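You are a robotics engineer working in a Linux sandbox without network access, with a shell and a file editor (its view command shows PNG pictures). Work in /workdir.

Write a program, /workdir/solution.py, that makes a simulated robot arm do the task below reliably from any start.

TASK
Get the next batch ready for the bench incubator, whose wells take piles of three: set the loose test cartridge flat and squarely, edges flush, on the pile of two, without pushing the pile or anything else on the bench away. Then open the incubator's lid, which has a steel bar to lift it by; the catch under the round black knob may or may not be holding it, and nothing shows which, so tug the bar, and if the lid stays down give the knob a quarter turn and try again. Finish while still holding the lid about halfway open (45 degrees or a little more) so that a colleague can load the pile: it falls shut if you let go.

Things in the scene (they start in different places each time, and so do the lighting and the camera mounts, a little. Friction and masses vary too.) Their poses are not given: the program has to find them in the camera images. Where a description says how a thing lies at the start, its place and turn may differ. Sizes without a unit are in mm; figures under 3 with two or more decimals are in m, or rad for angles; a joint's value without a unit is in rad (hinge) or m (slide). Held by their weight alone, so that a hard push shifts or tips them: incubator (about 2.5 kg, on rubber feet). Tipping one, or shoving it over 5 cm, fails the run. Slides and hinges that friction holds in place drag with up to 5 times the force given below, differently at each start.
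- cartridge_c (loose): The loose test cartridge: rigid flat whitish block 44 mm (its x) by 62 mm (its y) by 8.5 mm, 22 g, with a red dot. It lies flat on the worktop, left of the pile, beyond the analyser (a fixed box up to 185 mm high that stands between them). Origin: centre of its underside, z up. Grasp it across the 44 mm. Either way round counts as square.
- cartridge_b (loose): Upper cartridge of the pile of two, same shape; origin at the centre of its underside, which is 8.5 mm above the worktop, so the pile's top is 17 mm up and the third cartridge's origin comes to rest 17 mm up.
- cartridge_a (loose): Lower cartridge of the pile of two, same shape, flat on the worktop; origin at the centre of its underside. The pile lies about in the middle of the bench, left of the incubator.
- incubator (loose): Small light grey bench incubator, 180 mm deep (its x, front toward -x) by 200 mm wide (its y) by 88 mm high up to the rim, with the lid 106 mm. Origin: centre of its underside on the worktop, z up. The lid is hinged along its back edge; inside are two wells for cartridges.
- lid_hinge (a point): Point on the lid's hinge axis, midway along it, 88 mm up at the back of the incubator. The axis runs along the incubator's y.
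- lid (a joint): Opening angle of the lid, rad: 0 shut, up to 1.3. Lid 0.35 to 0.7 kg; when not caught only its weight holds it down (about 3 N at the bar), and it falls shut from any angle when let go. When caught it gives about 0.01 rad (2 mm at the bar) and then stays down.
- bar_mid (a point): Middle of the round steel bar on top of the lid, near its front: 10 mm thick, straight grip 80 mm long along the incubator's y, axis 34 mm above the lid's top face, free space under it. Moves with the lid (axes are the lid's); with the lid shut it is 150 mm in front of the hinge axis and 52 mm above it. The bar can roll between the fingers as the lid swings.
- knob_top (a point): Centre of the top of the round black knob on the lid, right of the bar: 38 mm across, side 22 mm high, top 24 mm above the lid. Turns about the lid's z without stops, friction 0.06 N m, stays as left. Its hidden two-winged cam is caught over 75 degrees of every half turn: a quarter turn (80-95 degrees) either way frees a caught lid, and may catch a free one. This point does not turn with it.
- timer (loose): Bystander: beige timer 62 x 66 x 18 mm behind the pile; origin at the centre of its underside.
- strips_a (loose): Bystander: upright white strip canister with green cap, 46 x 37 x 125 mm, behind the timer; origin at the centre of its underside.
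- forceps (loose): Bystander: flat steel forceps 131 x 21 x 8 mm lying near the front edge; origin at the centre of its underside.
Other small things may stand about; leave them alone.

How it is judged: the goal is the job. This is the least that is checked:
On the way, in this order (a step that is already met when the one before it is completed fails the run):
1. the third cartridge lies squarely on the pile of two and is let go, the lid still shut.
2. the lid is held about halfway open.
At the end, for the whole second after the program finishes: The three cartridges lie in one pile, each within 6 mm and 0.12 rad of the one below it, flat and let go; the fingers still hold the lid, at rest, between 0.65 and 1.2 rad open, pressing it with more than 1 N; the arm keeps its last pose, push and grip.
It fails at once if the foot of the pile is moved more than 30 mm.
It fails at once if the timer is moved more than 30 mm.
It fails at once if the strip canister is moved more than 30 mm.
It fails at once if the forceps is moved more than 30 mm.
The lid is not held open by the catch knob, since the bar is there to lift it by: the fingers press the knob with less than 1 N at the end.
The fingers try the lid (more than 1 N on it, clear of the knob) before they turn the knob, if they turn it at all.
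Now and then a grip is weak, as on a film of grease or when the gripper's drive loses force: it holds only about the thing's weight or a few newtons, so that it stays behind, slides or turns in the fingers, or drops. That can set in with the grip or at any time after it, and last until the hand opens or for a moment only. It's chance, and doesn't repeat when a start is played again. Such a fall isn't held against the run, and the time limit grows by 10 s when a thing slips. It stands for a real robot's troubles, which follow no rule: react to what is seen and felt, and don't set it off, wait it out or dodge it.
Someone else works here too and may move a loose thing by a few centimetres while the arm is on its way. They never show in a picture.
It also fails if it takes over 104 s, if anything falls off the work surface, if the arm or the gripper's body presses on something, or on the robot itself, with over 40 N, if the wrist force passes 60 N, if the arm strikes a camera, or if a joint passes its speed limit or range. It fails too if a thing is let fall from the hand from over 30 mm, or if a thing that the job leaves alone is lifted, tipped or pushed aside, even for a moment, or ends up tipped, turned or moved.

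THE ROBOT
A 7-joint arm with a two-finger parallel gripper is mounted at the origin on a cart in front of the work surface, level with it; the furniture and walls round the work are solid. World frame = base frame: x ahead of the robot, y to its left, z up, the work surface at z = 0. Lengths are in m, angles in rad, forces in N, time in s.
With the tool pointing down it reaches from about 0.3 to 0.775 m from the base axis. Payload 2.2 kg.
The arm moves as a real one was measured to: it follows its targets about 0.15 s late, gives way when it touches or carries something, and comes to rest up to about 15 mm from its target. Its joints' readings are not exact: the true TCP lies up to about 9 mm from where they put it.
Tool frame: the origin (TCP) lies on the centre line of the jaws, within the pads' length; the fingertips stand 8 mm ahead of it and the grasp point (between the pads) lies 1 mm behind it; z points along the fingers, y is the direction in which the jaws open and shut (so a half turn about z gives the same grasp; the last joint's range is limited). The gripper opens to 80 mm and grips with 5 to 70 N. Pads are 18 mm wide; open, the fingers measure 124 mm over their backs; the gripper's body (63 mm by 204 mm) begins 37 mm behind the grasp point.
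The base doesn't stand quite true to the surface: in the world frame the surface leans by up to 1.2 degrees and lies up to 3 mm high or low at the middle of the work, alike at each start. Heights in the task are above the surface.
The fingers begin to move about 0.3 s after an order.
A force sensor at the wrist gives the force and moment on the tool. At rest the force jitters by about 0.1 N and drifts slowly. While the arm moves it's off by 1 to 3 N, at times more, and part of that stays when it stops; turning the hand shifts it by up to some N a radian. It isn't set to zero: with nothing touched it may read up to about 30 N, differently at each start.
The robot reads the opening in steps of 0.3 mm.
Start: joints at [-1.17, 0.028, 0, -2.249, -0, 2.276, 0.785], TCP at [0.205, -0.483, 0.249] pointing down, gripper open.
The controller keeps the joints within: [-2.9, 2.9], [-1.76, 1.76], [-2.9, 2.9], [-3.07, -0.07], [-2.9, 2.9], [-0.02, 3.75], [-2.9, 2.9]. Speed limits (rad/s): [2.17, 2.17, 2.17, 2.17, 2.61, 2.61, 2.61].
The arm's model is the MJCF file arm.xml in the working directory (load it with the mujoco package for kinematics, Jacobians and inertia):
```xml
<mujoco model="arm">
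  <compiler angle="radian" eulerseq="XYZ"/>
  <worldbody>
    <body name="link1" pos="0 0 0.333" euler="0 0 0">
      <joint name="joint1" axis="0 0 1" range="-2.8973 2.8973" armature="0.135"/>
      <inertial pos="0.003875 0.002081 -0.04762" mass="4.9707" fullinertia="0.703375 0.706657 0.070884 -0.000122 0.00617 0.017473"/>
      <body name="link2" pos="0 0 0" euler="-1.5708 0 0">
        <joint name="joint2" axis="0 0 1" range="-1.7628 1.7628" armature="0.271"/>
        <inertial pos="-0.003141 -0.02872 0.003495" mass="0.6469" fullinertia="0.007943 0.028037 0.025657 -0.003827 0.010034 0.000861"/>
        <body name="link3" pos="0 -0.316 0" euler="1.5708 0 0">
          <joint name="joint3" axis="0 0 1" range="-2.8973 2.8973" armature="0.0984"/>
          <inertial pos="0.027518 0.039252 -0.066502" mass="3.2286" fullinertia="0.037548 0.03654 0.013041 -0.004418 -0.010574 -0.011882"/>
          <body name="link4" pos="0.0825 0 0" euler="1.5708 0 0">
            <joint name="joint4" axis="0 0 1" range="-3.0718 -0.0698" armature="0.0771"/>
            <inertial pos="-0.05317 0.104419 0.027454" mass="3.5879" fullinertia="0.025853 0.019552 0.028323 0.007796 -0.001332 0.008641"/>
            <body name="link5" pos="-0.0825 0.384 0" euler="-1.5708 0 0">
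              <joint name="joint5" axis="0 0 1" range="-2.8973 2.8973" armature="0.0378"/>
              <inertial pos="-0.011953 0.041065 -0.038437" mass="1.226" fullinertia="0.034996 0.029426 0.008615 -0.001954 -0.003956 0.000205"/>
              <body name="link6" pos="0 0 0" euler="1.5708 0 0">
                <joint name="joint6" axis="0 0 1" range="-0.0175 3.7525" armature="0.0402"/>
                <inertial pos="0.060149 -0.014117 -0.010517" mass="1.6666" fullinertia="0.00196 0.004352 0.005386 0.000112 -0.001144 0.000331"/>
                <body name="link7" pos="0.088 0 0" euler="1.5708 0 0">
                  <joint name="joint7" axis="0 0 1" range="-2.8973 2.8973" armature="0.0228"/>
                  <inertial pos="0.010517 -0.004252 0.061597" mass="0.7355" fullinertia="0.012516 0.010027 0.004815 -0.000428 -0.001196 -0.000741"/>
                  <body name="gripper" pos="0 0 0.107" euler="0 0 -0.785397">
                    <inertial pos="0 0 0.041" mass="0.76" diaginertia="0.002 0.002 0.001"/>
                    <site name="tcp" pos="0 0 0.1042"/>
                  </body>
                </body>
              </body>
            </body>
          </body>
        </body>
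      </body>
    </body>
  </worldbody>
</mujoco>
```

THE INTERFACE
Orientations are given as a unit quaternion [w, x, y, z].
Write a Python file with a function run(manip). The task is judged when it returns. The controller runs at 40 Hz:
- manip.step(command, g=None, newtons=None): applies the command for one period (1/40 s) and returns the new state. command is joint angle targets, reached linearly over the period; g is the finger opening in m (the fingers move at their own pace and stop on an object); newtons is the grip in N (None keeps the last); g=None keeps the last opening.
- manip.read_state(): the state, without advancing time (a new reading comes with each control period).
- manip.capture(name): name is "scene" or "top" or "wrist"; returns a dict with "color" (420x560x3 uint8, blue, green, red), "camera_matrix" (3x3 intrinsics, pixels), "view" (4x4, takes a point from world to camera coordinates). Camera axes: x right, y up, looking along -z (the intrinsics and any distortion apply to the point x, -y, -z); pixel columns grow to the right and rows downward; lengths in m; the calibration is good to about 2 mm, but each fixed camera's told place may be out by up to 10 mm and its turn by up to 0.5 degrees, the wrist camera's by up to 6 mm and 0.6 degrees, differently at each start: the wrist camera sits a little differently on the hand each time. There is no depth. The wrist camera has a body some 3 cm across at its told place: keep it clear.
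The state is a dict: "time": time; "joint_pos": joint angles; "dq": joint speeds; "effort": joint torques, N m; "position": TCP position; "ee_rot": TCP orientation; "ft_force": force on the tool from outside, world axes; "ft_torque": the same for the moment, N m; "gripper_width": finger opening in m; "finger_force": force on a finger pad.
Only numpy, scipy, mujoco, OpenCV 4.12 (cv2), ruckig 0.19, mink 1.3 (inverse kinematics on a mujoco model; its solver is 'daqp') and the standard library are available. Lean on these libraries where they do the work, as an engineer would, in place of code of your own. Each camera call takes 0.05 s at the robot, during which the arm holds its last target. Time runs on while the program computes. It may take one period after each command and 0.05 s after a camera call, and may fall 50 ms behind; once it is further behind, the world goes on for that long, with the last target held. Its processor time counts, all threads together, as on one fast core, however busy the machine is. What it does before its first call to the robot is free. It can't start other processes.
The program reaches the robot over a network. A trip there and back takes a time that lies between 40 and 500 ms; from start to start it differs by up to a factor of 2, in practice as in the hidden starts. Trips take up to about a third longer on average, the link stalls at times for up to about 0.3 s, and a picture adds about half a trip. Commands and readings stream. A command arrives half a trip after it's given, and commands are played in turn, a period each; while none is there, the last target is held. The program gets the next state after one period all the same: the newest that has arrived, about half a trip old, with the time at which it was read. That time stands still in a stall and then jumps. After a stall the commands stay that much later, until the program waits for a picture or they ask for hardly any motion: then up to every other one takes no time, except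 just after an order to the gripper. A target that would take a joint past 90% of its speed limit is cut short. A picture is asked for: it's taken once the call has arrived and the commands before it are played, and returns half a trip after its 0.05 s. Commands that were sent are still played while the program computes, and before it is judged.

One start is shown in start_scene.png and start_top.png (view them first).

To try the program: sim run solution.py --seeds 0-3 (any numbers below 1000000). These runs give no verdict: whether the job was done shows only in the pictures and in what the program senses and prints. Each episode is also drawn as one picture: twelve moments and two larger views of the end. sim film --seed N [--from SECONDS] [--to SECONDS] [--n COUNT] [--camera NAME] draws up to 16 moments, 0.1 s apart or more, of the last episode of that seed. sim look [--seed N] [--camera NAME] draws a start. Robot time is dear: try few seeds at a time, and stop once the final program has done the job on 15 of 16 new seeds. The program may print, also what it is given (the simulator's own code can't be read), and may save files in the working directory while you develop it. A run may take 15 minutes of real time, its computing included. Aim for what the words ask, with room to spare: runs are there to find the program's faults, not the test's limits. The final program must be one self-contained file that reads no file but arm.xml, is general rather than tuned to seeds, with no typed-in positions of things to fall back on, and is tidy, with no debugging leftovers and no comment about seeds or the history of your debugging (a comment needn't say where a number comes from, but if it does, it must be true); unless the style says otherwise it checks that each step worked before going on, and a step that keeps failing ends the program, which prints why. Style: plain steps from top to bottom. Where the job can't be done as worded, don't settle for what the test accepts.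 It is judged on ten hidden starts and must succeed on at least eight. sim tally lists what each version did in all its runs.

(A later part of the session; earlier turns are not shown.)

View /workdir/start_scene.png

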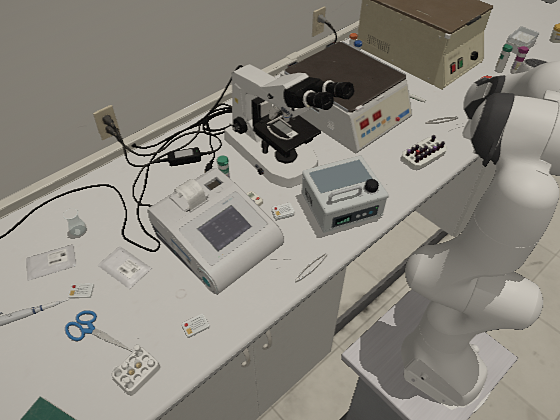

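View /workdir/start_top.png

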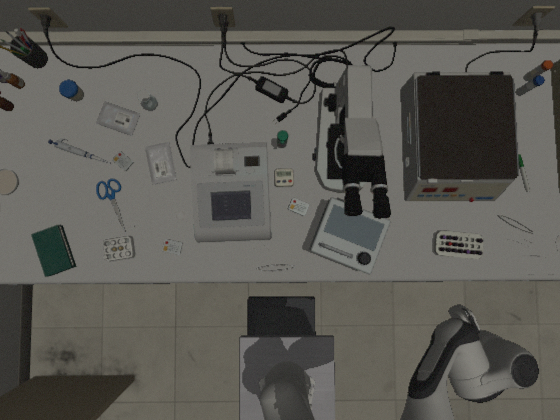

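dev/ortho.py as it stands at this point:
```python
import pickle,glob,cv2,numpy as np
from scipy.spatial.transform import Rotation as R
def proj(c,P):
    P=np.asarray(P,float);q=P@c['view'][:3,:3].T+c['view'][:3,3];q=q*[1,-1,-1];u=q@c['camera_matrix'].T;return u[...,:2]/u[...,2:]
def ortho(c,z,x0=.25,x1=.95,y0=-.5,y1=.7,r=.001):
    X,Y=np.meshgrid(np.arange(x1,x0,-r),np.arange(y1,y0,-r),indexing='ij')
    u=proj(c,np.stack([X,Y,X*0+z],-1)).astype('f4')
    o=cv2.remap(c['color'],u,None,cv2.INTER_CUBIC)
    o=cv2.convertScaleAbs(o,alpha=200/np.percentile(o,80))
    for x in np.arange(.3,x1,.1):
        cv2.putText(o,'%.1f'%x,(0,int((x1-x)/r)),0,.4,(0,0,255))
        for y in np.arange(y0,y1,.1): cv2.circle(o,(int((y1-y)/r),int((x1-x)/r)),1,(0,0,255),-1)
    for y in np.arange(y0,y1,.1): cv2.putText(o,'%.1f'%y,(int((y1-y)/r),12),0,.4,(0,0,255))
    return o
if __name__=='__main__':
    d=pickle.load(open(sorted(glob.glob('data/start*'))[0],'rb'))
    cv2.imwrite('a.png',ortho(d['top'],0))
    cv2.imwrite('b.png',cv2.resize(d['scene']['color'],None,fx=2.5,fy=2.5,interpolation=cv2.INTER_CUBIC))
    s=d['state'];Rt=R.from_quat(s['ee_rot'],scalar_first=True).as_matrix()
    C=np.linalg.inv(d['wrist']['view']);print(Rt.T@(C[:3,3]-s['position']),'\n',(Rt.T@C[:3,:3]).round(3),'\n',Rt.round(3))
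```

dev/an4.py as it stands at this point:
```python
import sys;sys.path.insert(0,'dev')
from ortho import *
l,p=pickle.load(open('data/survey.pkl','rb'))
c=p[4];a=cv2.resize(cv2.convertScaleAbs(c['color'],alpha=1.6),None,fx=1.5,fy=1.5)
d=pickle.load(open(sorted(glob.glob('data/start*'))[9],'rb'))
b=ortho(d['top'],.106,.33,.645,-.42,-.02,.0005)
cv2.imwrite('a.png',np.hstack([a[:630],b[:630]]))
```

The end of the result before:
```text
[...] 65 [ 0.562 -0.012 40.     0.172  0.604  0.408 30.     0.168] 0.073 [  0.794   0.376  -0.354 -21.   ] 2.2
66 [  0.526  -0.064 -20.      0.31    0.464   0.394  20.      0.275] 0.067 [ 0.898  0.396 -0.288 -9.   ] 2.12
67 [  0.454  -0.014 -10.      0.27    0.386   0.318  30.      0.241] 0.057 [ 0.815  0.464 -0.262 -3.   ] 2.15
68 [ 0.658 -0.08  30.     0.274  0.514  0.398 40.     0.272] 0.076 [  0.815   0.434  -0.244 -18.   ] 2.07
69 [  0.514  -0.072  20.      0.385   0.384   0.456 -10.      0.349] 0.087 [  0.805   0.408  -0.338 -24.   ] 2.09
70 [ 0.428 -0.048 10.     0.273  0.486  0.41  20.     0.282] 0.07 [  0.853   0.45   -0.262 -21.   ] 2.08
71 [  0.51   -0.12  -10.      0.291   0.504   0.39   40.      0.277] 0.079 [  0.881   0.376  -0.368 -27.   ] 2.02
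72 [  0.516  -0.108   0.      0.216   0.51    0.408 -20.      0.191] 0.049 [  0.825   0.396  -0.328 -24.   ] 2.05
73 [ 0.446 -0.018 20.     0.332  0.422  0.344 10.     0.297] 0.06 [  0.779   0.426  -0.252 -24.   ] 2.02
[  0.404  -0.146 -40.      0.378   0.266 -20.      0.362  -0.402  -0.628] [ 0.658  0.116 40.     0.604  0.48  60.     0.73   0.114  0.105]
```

```bash
cd /workdir; python3 -c "
import sys;sys.path.insert(0,'dev')
from ortho import *
ds=pickle.load(open('data/tops.pkl','rb'))
ims=[ortho(ds[i],0,.3,.85,-.5,.6,.0019) for i in (17,22,50,63,68,53,65,38,48,31,58,24)]
cv2.imwrite('a.png',np.vstack([np.hstack(ims[i:i+3]) for i in range(0,12,3)]))
for s in (103,): pass
"; sim look --seed 103 --camera scene
```

View /workdir/a.png

```text
picture: /workdir/pics/look_66.png
```

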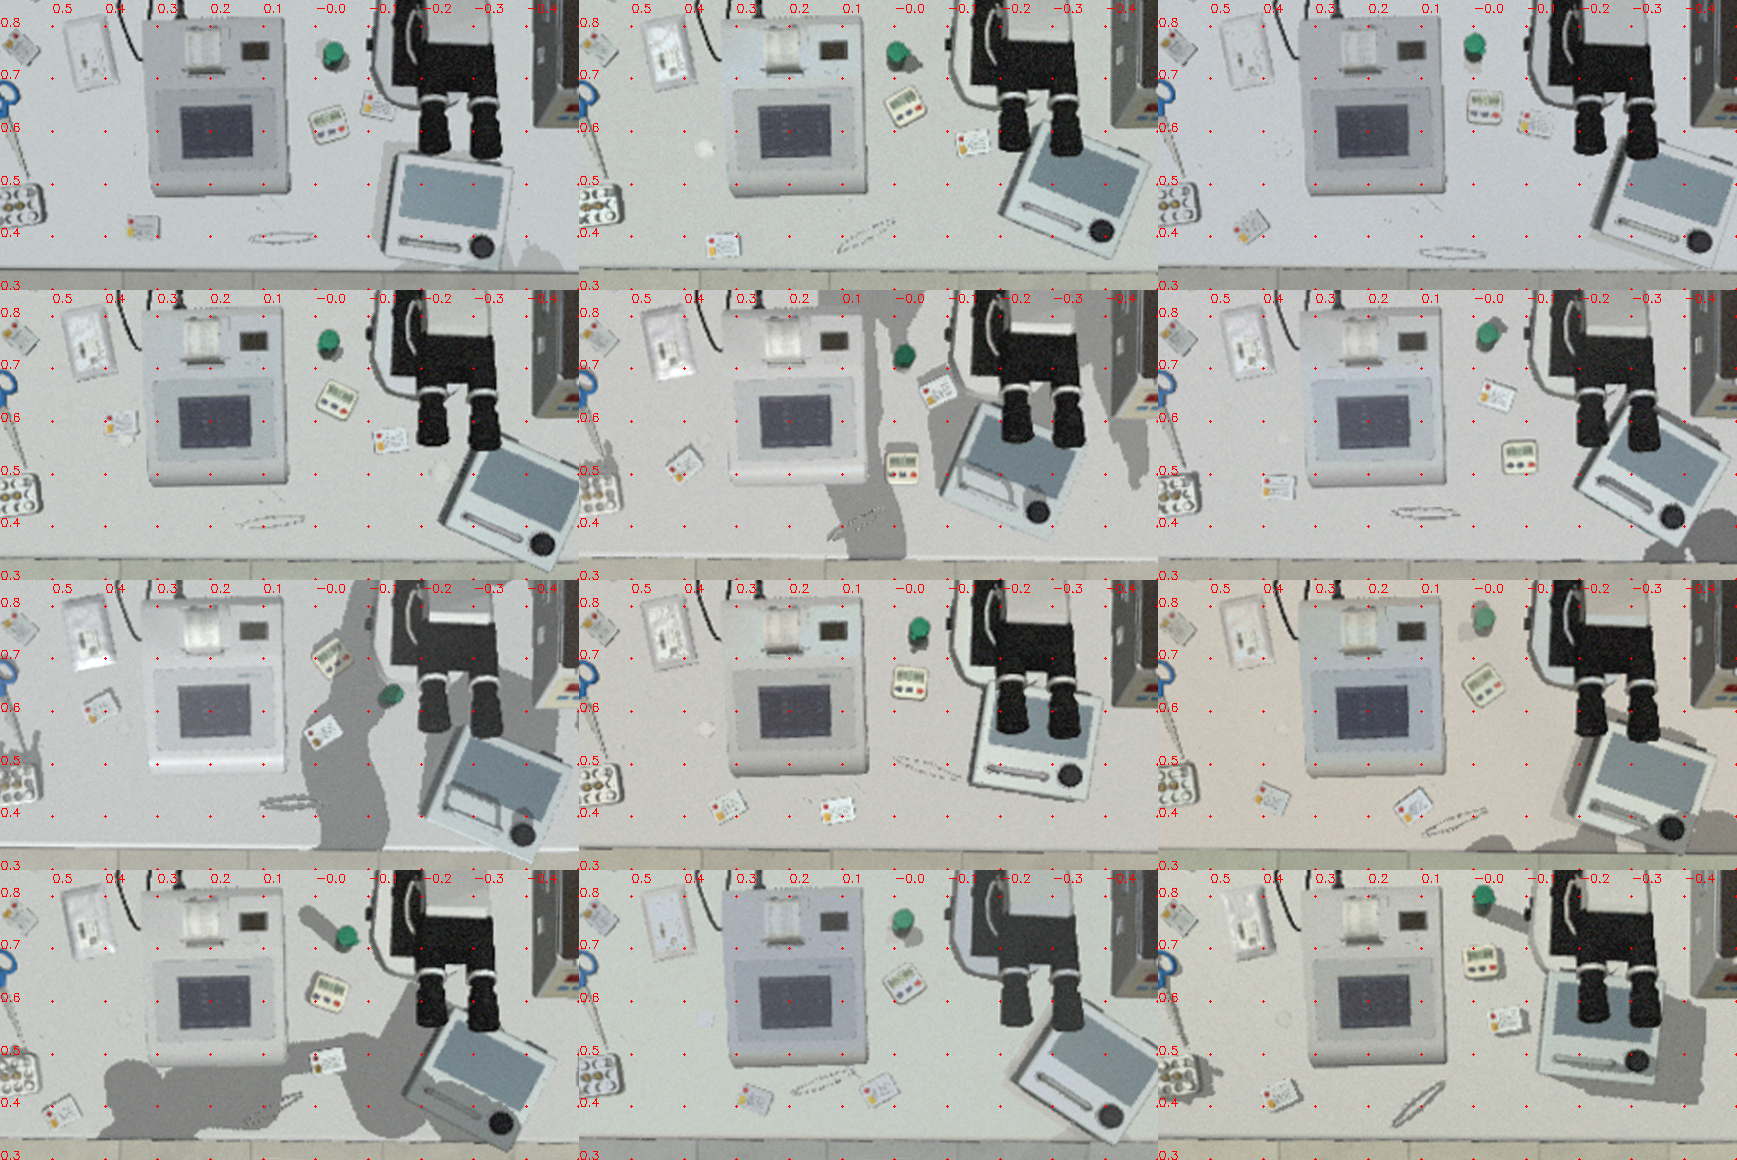

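```bash
cd /workdir; f=$(sim look --seed 154 --camera scene | awk '{print $2}'); python3 -c "
import cv2,numpy as np
z=lambda f:cv2.resize(cv2.imread(f)[40:290,160:430],None,fx=3.2,fy=3.2,interpolation=cv2.INTER_CUBIC)
cv2.imwrite('a.png',np.hstack([z('pics/look_66.png'),z('$f')]))"
```

View /workdir/a.png

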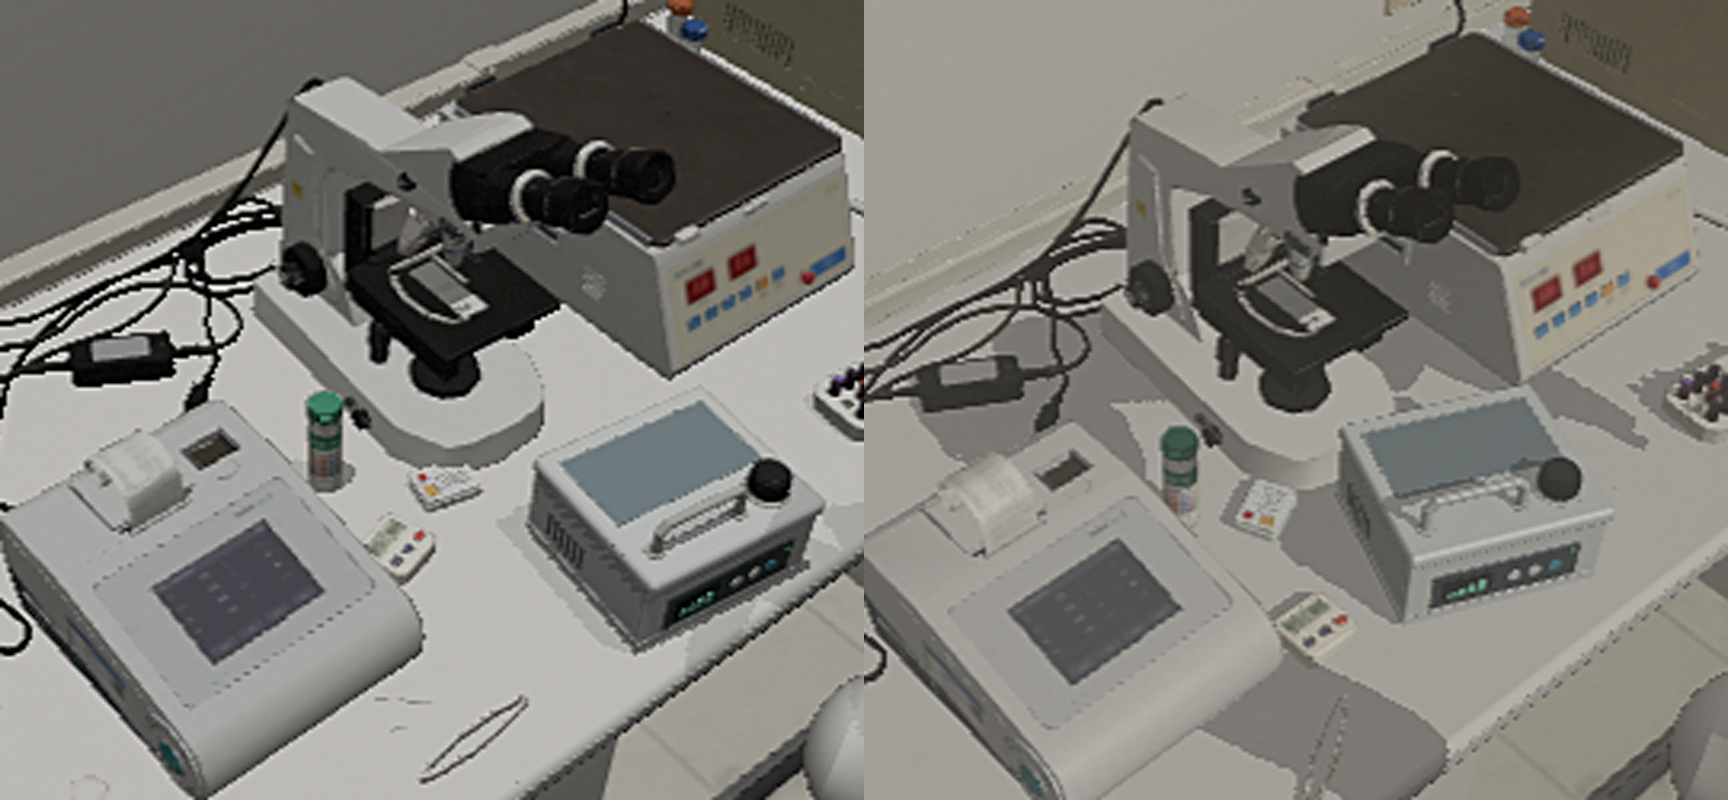

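```bash
cd /workdir; python3 -c "
import pickle,glob,mujoco
print(mujoco.__version__,[round(pickle.load(open(f,'rb'))['state']['time'],2) for f in sorted(glob.glob('data/start*'))])"
cat > dev/armlib.py <<'E'
import cv2, mink, mujoco, numpy as np, ruckig
from scipy.spatial.transform import Rotation
DT = 1 / 40
JOINT_SPRING = np.diag([40., 30, 50, 25, 35, 25, 10])
FLANGE_SPRING = np.array([750., 750, 750, 15, 15, 15])
FRICTION = np.array([.55, .9, .4, .75, .2, .82, .45])
def pose(xyz=(0, 0, 0), **turns):
    t = np.eye(4); t[:3, 3] = xyz
    for axis, degrees in turns.items():
        t[:3, :3] = t[:3, :3] @ Rotation.from_euler(axis, degrees, degrees=True).as_matrix()
    return t
def gap(a, b):
    return b[:3, 3] - a[:3, 3], Rotation.from_matrix(b[:3, :3] @ a[:3, :3].T).as_rotvec()
def blend(a, b, u):
    shift, turn = gap(a, b); t = pose(a[:3, 3] + u * shift)
    t[:3, :3] = Rotation.from_rotvec(u * turn).as_matrix() @ a[:3, :3]; return t
class Arm:
    def __init__(self, manip):
        self.model = mujoco.MjModel.from_xml_path('arm.xml')
        self.config = mink.Configuration(self.model)
        self.tcp_task = mink.FrameTask('tcp', 'site', 1., 1.)
        self.elbow_task = mink.PostureTask(self.model, [0, 0, .03, 0, 0, 0, 0]); self.elbow_task.set_target(np.zeros(7))
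        self.limits=[mink.ConfigurationLimit(self.model,min_distance_from_limits=.06)]
        self.manip = manip; self.state = manip.read_state(); self.q = self.state['joint_pos'].copy()
        self.target = self.tcp; self.sense = np.zeros(7); self.trim = np.zeros(7); self.opening=.08; self.grip=None; self.log=[]
    @property
    def tcp(self):
        t = pose(self.state['position']); t[:3, :3] = Rotation.from_quat(self.state['ee_rot'], scalar_first=True).as_matrix(); return t
    def ik(self, target, q, rounds=2):
        self.config.update(q); self.tcp_task.set_target(mink.SE3.from_matrix(target))
        for _ in range(rounds):
            self.config.integrate_inplace(mink.solve_ik(self.config, [self.tcp_task, self.elbow_task], 1., 'daqp', 1e-6,limits=self.limits), 1.)
        return self.config.q
    def spring(self):
        self.config.update(self.q)
        jac = self.config.get_frame_jacobian('gripper', 'body')
        return JOINT_SPRING + jac.T * FLANGE_SPRING @ jac
    def tick(self):
        command = self.q + np.linalg.solve(self.spring(), self.trim + FRICTION * self.sense)
        self.state = self.manip.step(command, self.opening, self.grip); self.log.append((command,self.q.copy(),self.state,self.sense.copy(),self.trim.copy()))
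    def wait(self, seconds):
        for _ in range(round(seconds / DT)): self.tick()
    def follow(self, path, length, speed, stop=None):
        ask = ruckig.InputParameter(1); ask.target_position=[max(length,1e-4)]; ask.max_velocity=[speed]; ask.max_acceleration=[.7]; ask.max_jerk=[4.]
        profile = ruckig.Trajectory(1); ruckig.Ruckig(1).calculate(ask, profile)
        for t in np.arange(DT, profile.duration + DT, DT):
            self.target = path(profile.at_time(t)[0][0] / ask.target_position[0])
            q = self.ik(self.target, self.q)
            self.sense = np.clip(self.sense + (q - self.q) / .001, -1, 1); self.q = q
            self.tick()
            if stop and stop(): return False
        return True
    def move(self, goal, speed=.3, stop=None):
        start = self.target; shift, turn = gap(start, goal)
        return self.follow(lambda u: blend(start, goal, u), max(np.linalg.norm(shift), .22 * np.linalg.norm(turn)), speed, stop)
    def look(self, name='wrist', pause=.35):
        self.wait(pause); pic = self.manip.capture(name); self.state = self.manip.read_state(); return pic
    def settle(self, tol=.0005,rounds=3):
        for _ in range(rounds):
            self.look(pause=.45)
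            shift, turn = gap(self.tcp, self.target); error = self.q - self.state['joint_pos']
            print('  settle', (shift*1000).round(1), (turn*1000).round(1), (error*1000).round(1), self.sense.round(1), self.trim.round(2))
            if np.linalg.norm(shift) < tol and np.linalg.norm(turn) < .005: break
            self.trim += self.spring() @ error
            self.sense = np.where(abs(error) > .0007, np.sign(error), self.sense)
E
cat dev/armlib.py - > dev/survey2.py <<'E'
import pickle
def run(manip):
    np.set_printoptions(suppress=True,linewidth=200)
    a=Arm(manip);pics=[]
    def pic(n='wrist',pause=.5):
        c=a.look(n,pause);c['state']=a.state;c['name']=n;pics.append(c);print(len(pics)-1,round(a.state['time'],1),a.target[:3,3].round(3),(gap(a.target,a.tcp)[0]*1000).round(1),a.state['ft_force'].round(1))
    D=lambda p,h,**k: pose(p,z=h,x=180)@pose(**k)
    def probe(p,z):
        a.move(p);a.wait(.5);f=a.state['ft_force'][2];g=p.copy();g[2,3]=z
        r=a.move(g,.025,lambda:a.state['ft_force'][2]-f>3.5);a.wait(.3);print('probe',r,a.state['position'].round(4),a.state['ft_force'][2]-f);a.move(p)
    pic('top',0);pic(pause=0)
    a.move(D([.37,-.25,.27],10));pic()
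    a.move(D([.42,-.23,.27],60));pic()
    a.move(D([.41,-.20,.21],60,x=-20));pic()
    a.move(D([.42,-.16,.23],60,y=-20));pic();pic('scene',0)
    a.move(D([.426,.012,.2],90));a.move(D([.426,.012,.09],90));a.settle()
    for h in (180,135,90,45,0,-45,-90):
        a.move(D([.426,.012,.09],h));pic()
    a.move(D([.426,.012,.09],0));a.move(D([.426,.012,.05],90));a.settle();pic()
    a.opening=.044;pic(pause=.9);a.opening=0
    probe(D([.41,-.04,.035],90),0)
    a.move(D([.42,.0,.22],90))
    for x,y in ((.495,.08),(.55,.08),(.63,.08)): probe(D([x,y,.2],90),.04)
    a.move(D([.55,.03,.3],90,y=-45));pic()
    a.move(D([.6,.03,.3],90,y=-65));pic();pic('scene',0)
    a.move(D([.5,.0,.47],90));probe(D([.56,-.16,.47],90),.36);pic('scene',0)
    pickle.dump((a.log,pics),open('data/survey2.pkl','wb'))
E
sim run dev/survey2.py --seeds 0
python3 -c "
import pickle,cv2,numpy as np
l,p=pickle.load(open('data/survey2.pkl','rb'))
im=[cv2.convertScaleAbs(p[i]['color'],alpha=1.4) for i in (2,3,4,5,6,7,16,17,18,19,12,14)]
cv2.imwrite('a.png',np.vstack([np.hstack(im[i:i+3]) for i in (0,3,6,9)]))"
```

View /workdir/a.png

```text
3.10.0 [0.65, 0.81, 0.86, 0.82, 0.69, 0.65, 0.59, 0.68, 0.84, 0.7, 0.54, 0.51, 0.55, 0.73]
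seed 0: ran (71.12 s, 0.12 s of it while the program computed)
  peaks (forces smoothed over 0.04 s; joint_speed as a share of its limit): {'wrist_N': 14.42, 'joint_speed': 0.59}
  printed:
    0 0.2 [ 0.205 -0.483  0.248] [-0.  0. -0.] [  4.2   7.9 -13.1]
    1 0.4 [ 0.205 -0.483  0.248] [-0. -0. -0.] [  4.    7.8 -13.1]
    2 2.8 [ 0.37 -0.25  0.27] [ 1.3 -0.6 -1.9] [  0.8   6.1 -13.7]
    3 4.8 [ 0.42 -0.23  0.27] [ 0.7 -0.2 -3. ] [  0.6   3.6 -13.6]
    4 6.4 [ 0.41 -0.2   0.21] [ 1.8  0.7 -6.7] [  1.    3.8 -14.1]
    5 8.1 [ 0.42 -0.16  0.23] [ 1.5  1.9 -4. ] [  1.1   3.9 -12.3]
    6 8.4 [ 0.42 -0.16  0.23] [ 1.5  1.9 -4. ] [  1.    4.1 -12.4]
      settle [-1.7 -0.9  5.5] [ 2.7 -2.8 -6. ] [  6.9 -21.2  -7.9  -9.3  11.9  -9.   -6.1] [ 1.   1.  -0.1  1.   1.   1.  -1. ] [0. 0. 0. 0. 0. 0. 0.]
      settle [ 1.6  0.9 -3.1] [ 0.9  2.  -1. ] [ 2.5 13.4 -0.5  7.4  2.9  4.1  0.4] [ 1. -1. -1. -1.  1. -1. -1.] [-0.16 -2.21 -0.84  0.34  0.55  0.01  0.03]
      settle [0.2 0.3 0.4] [ 0.1 -2.2  0.2] [ 0.4 -1.2  0.3 -0.9  0.1  1.9  0.4] [ 1.  1. -1.  1.  1.  1. -1.] [ 0.15 -0.96 -0.64  0.39  0.65  0.02  0.05]
    7 15.2 [0.426 0.012 0.09 ] [-0.2  0.1 -0.5] [  6.    3.4 -13.4]
    8 17.1 [0.426 0.012 0.09 ] [-0.3  0.4 -0.5] [  4.1   2.1 -13.4]
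    9 19.1 [0.426 0.012 0.09 ] [-0.1  0.4 -0.4] [  1.7   2.5 -13.2]
    10 21.0 [0.426 0.012 0.09 ] [ 0.3  0.4 -0.2] [  0.8   4.5 -13.3]
    11 22.9 [0.426 0.012 0.09 ] [ 0.3  0.4 -0.2] [  1.1   7.  -13.3]
    12 24.9 [0.426 0.012 0.09 ] [ 0.3  0.4 -0.2] [  2.7   8.2 -13. ]
    13 26.8 [0.426 0.012 0.09 ] [ 0.   0.4 -0.4] [  4.8   7.3 -13.3]
      settle [-0.4  0.4  0. ] [-0.3 -0.2  4.5] [-4.4 -0.7  4.3 -1.3 -6.3  0.8  1.3] [ 1.  1. -1.  1.  1.  1. -1.] [ 0.26 -1.15 -0.52  0.48  0.64  0.13  0.05]
      settle [-0.2 -0.   0.1] [-0.6 -0.6  2.9] [-4.5 -0.7  3.4 -0.9 -6.3  0.8  2. ] [-1.  1.  1. -1. -1.  1.  1.] [ 0.31 -1.14 -0.07  0.33  0.33  0.12 -0.01]
    14 32.6 [0.426 0.012 0.05 ] [ 0.2  0.  -0.1] [  1.9   2.6 -12.9]
    15 33.7 [0.426 0.012 0.05 ] [ 0.2  0.  -0.1] [  1.7   2.7 -13. ]
    probe False [ 0.4094 -0.0404  0.0136] 12.121334713496172
    probe False [0.4938 0.0822 0.1068] 7.419553822732002
    probe False [0.5491 0.0815 0.1214] 9.919674388536242
    probe False [0.6293 0.0816 0.1398] 8.801739093845622
    16 58.5 [0.55 0.03 0.3 ] [-1.3  3.1 -2.2] [  1.8   3.2 -11.3]
    17 60.1 [0.6  0.03 0.3 ] [ 0.   2.2 -4.4] [  2.    3.6 -11.2]
    18 60.4 [0.6  0.03 0.3 ] [ 0.   2.2 -4.4] [  2.    3.7 -10.9]
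    probe True [ 0.5595 -0.1601  0.3604] -0.12391231485866605
    19 69.6 [ 0.56 -0.16  0.47] [-2.   0.3  0.9] [  1.9   2.2 -13.1]
seed 0 drawn, picture: /workdir/pics/film_16_0.png
1 run
```

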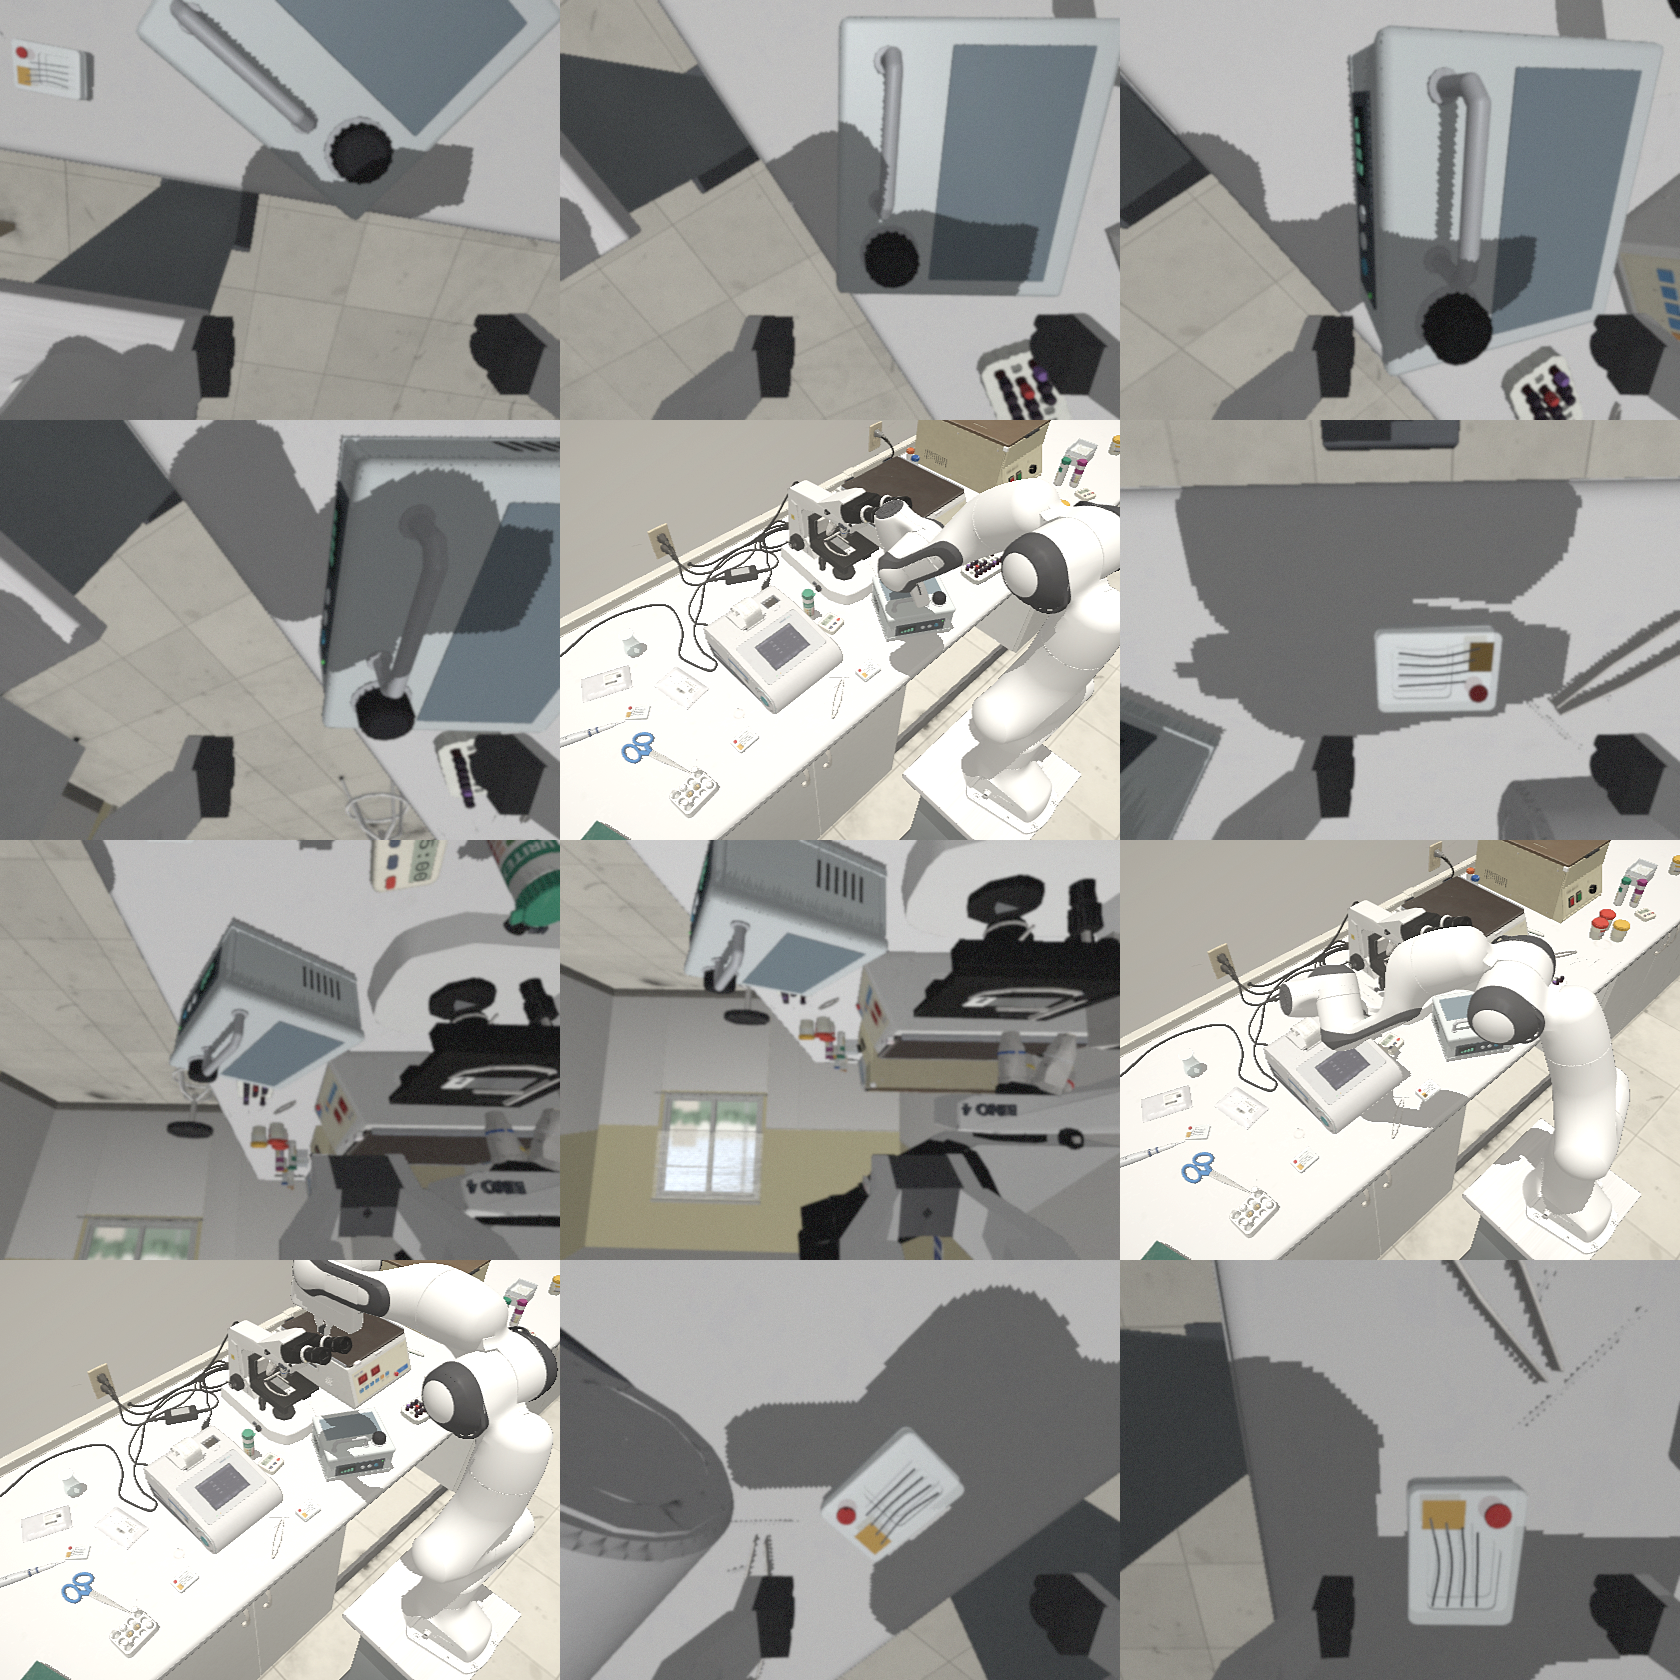

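```bash
cd /workdir; cat > dev/meas1.py <<'E'
import sys;sys.path.insert(0,'dev')
from ortho import *
from armlib import pose
from scipy.optimize import least_squares
from scipy.ndimage import map_coordinates
np.set_printoptions(precision=4,suppress=True,linewidth=170)
_,p1=pickle.load(open('data/survey.pkl','rb'));_,p2=pickle.load(open('data/survey2.pkl','rb'))
def ap(T,P): return P@T[:3,:3].T+T[:3,3]
def P6(x):
    T=pose(x[:3]);T[:3,:3]=R.from_rotvec(x[3:6]).as_matrix();return T
# outline fit on the loose cartridge
def outline(c,T):
    s=np.linspace(-1,1,15)[:,None]
    P=np.vstack([[.022,0,0]+s*[0,.026,0],[-.022,0,0]+s*[0,.026,0],[0,.031,0]+s*[.017,0,0],[0,-.031,0]+s*[.017,0,0]]);N=np.repeat([[1,0,0],[-1,0,0],[0,1,0],[0,-1,0]],15,0)
    g=c['color'][...,0].astype('f4')
    for reach in (6,3,2):
        u=proj(c,ap(T,P));n=proj(c,ap(T,P+N*1e-4))-u;n/=np.linalg.norm(n,axis=1)[:,None];k=np.arange(-reach,reach,.1)
        f=lambda o:map_coordinates(g,(u[:,None]+n[:,None]*(k+o)[:,None]).transpose(2,0,1)[::-1],order=3)
        d=f(-.7)-f(.7);hit=u+n*k[d.argmax(1)][:,None];w=d.max(1)>8
        r=least_squares(lambda x:np.r_[((proj(c,ap(T@P6(x),P))-hit)*n).sum(1)*w,x[3:5]*20],np.zeros(6),loss='soft_l1',f_scale=.3,x_scale=[.001]*3+[.01]*3);T=T@P6(r.x)
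    print(T[:3,3],R.from_matrix(T[:3,:3]).as_euler('xyz',degrees=True),np.abs(r.fun).mean(),w.sum());return T
def init(c,ud,ua,z):
    C=np.linalg.inv(c['view']);o=[]
    for u in (ud,ua):
        v=C[:3,:3]@(np.linalg.solve(c['camera_matrix'],[*u,1])*[1,-1,-1]);o.append(C[:3,3]+v*(z-C[2,3])/v[2])
    return o
ims=[]
for c,cs in ((p1[18],[(299,260),(451,255),(433,413),(305,417)]),(p1[17],[(293,228),(412,223),(405,360),(299,363)]),(p1[19],[(268,248),(391,245),(385,385),(277,389)])):
    ok,rv,tv=cv2.solvePnP(np.array([[-.022,.031,0],[.022,.031,0],[.022,-.031,0],[-.022,-.031,0]]),np.array(cs,float),c['camera_matrix'],None)
    T=np.linalg.inv(c['view'])@np.diag([1,-1,-1,1])@P6(np.r_[tv.ravel(),rv.ravel()]);T=outline(c,outline(c,T))
    X,Y=np.meshgrid(np.arange(-.025,.025,.0001),np.arange(.035,-.035,-.0001));u=proj(c,ap(T,np.dstack([X,Y,X*0])))
    im=cv2.convertScaleAbs(cv2.remap(c['color'],u.astype('f4'),None,cv2.INTER_CUBIC),alpha=1.8);im[::50,::50]=(255,0,0);ims.append(im)
cv2.imwrite('a.png',np.hstack(ims))
E
python3 dev/meas1.py
```

View /workdir/a.png

```text
[0.493  0.3922 0.0131] [-2.9125 -1.5517  4.1679] 0.44247400533262055 56
[0.493  0.3923 0.0132] [-2.7737 -1.5594  4.1117] 0.421991453107996 55
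[0.4936 0.3926 0.0133] [-1.0372 -0.3731  4.4462] 0.3026637008784567 55
[0.4936 0.3925 0.0133] [-1.138  -0.4831  4.5047] 0.28523471014767854 55
[0.4933 0.3925 0.0133] [-1.298  -0.7125  4.5278] 0.2541586120402065 56
[0.4933 0.3924 0.0133] [-1.2749 -0.728   4.5264] 0.25004698545598386 56
```

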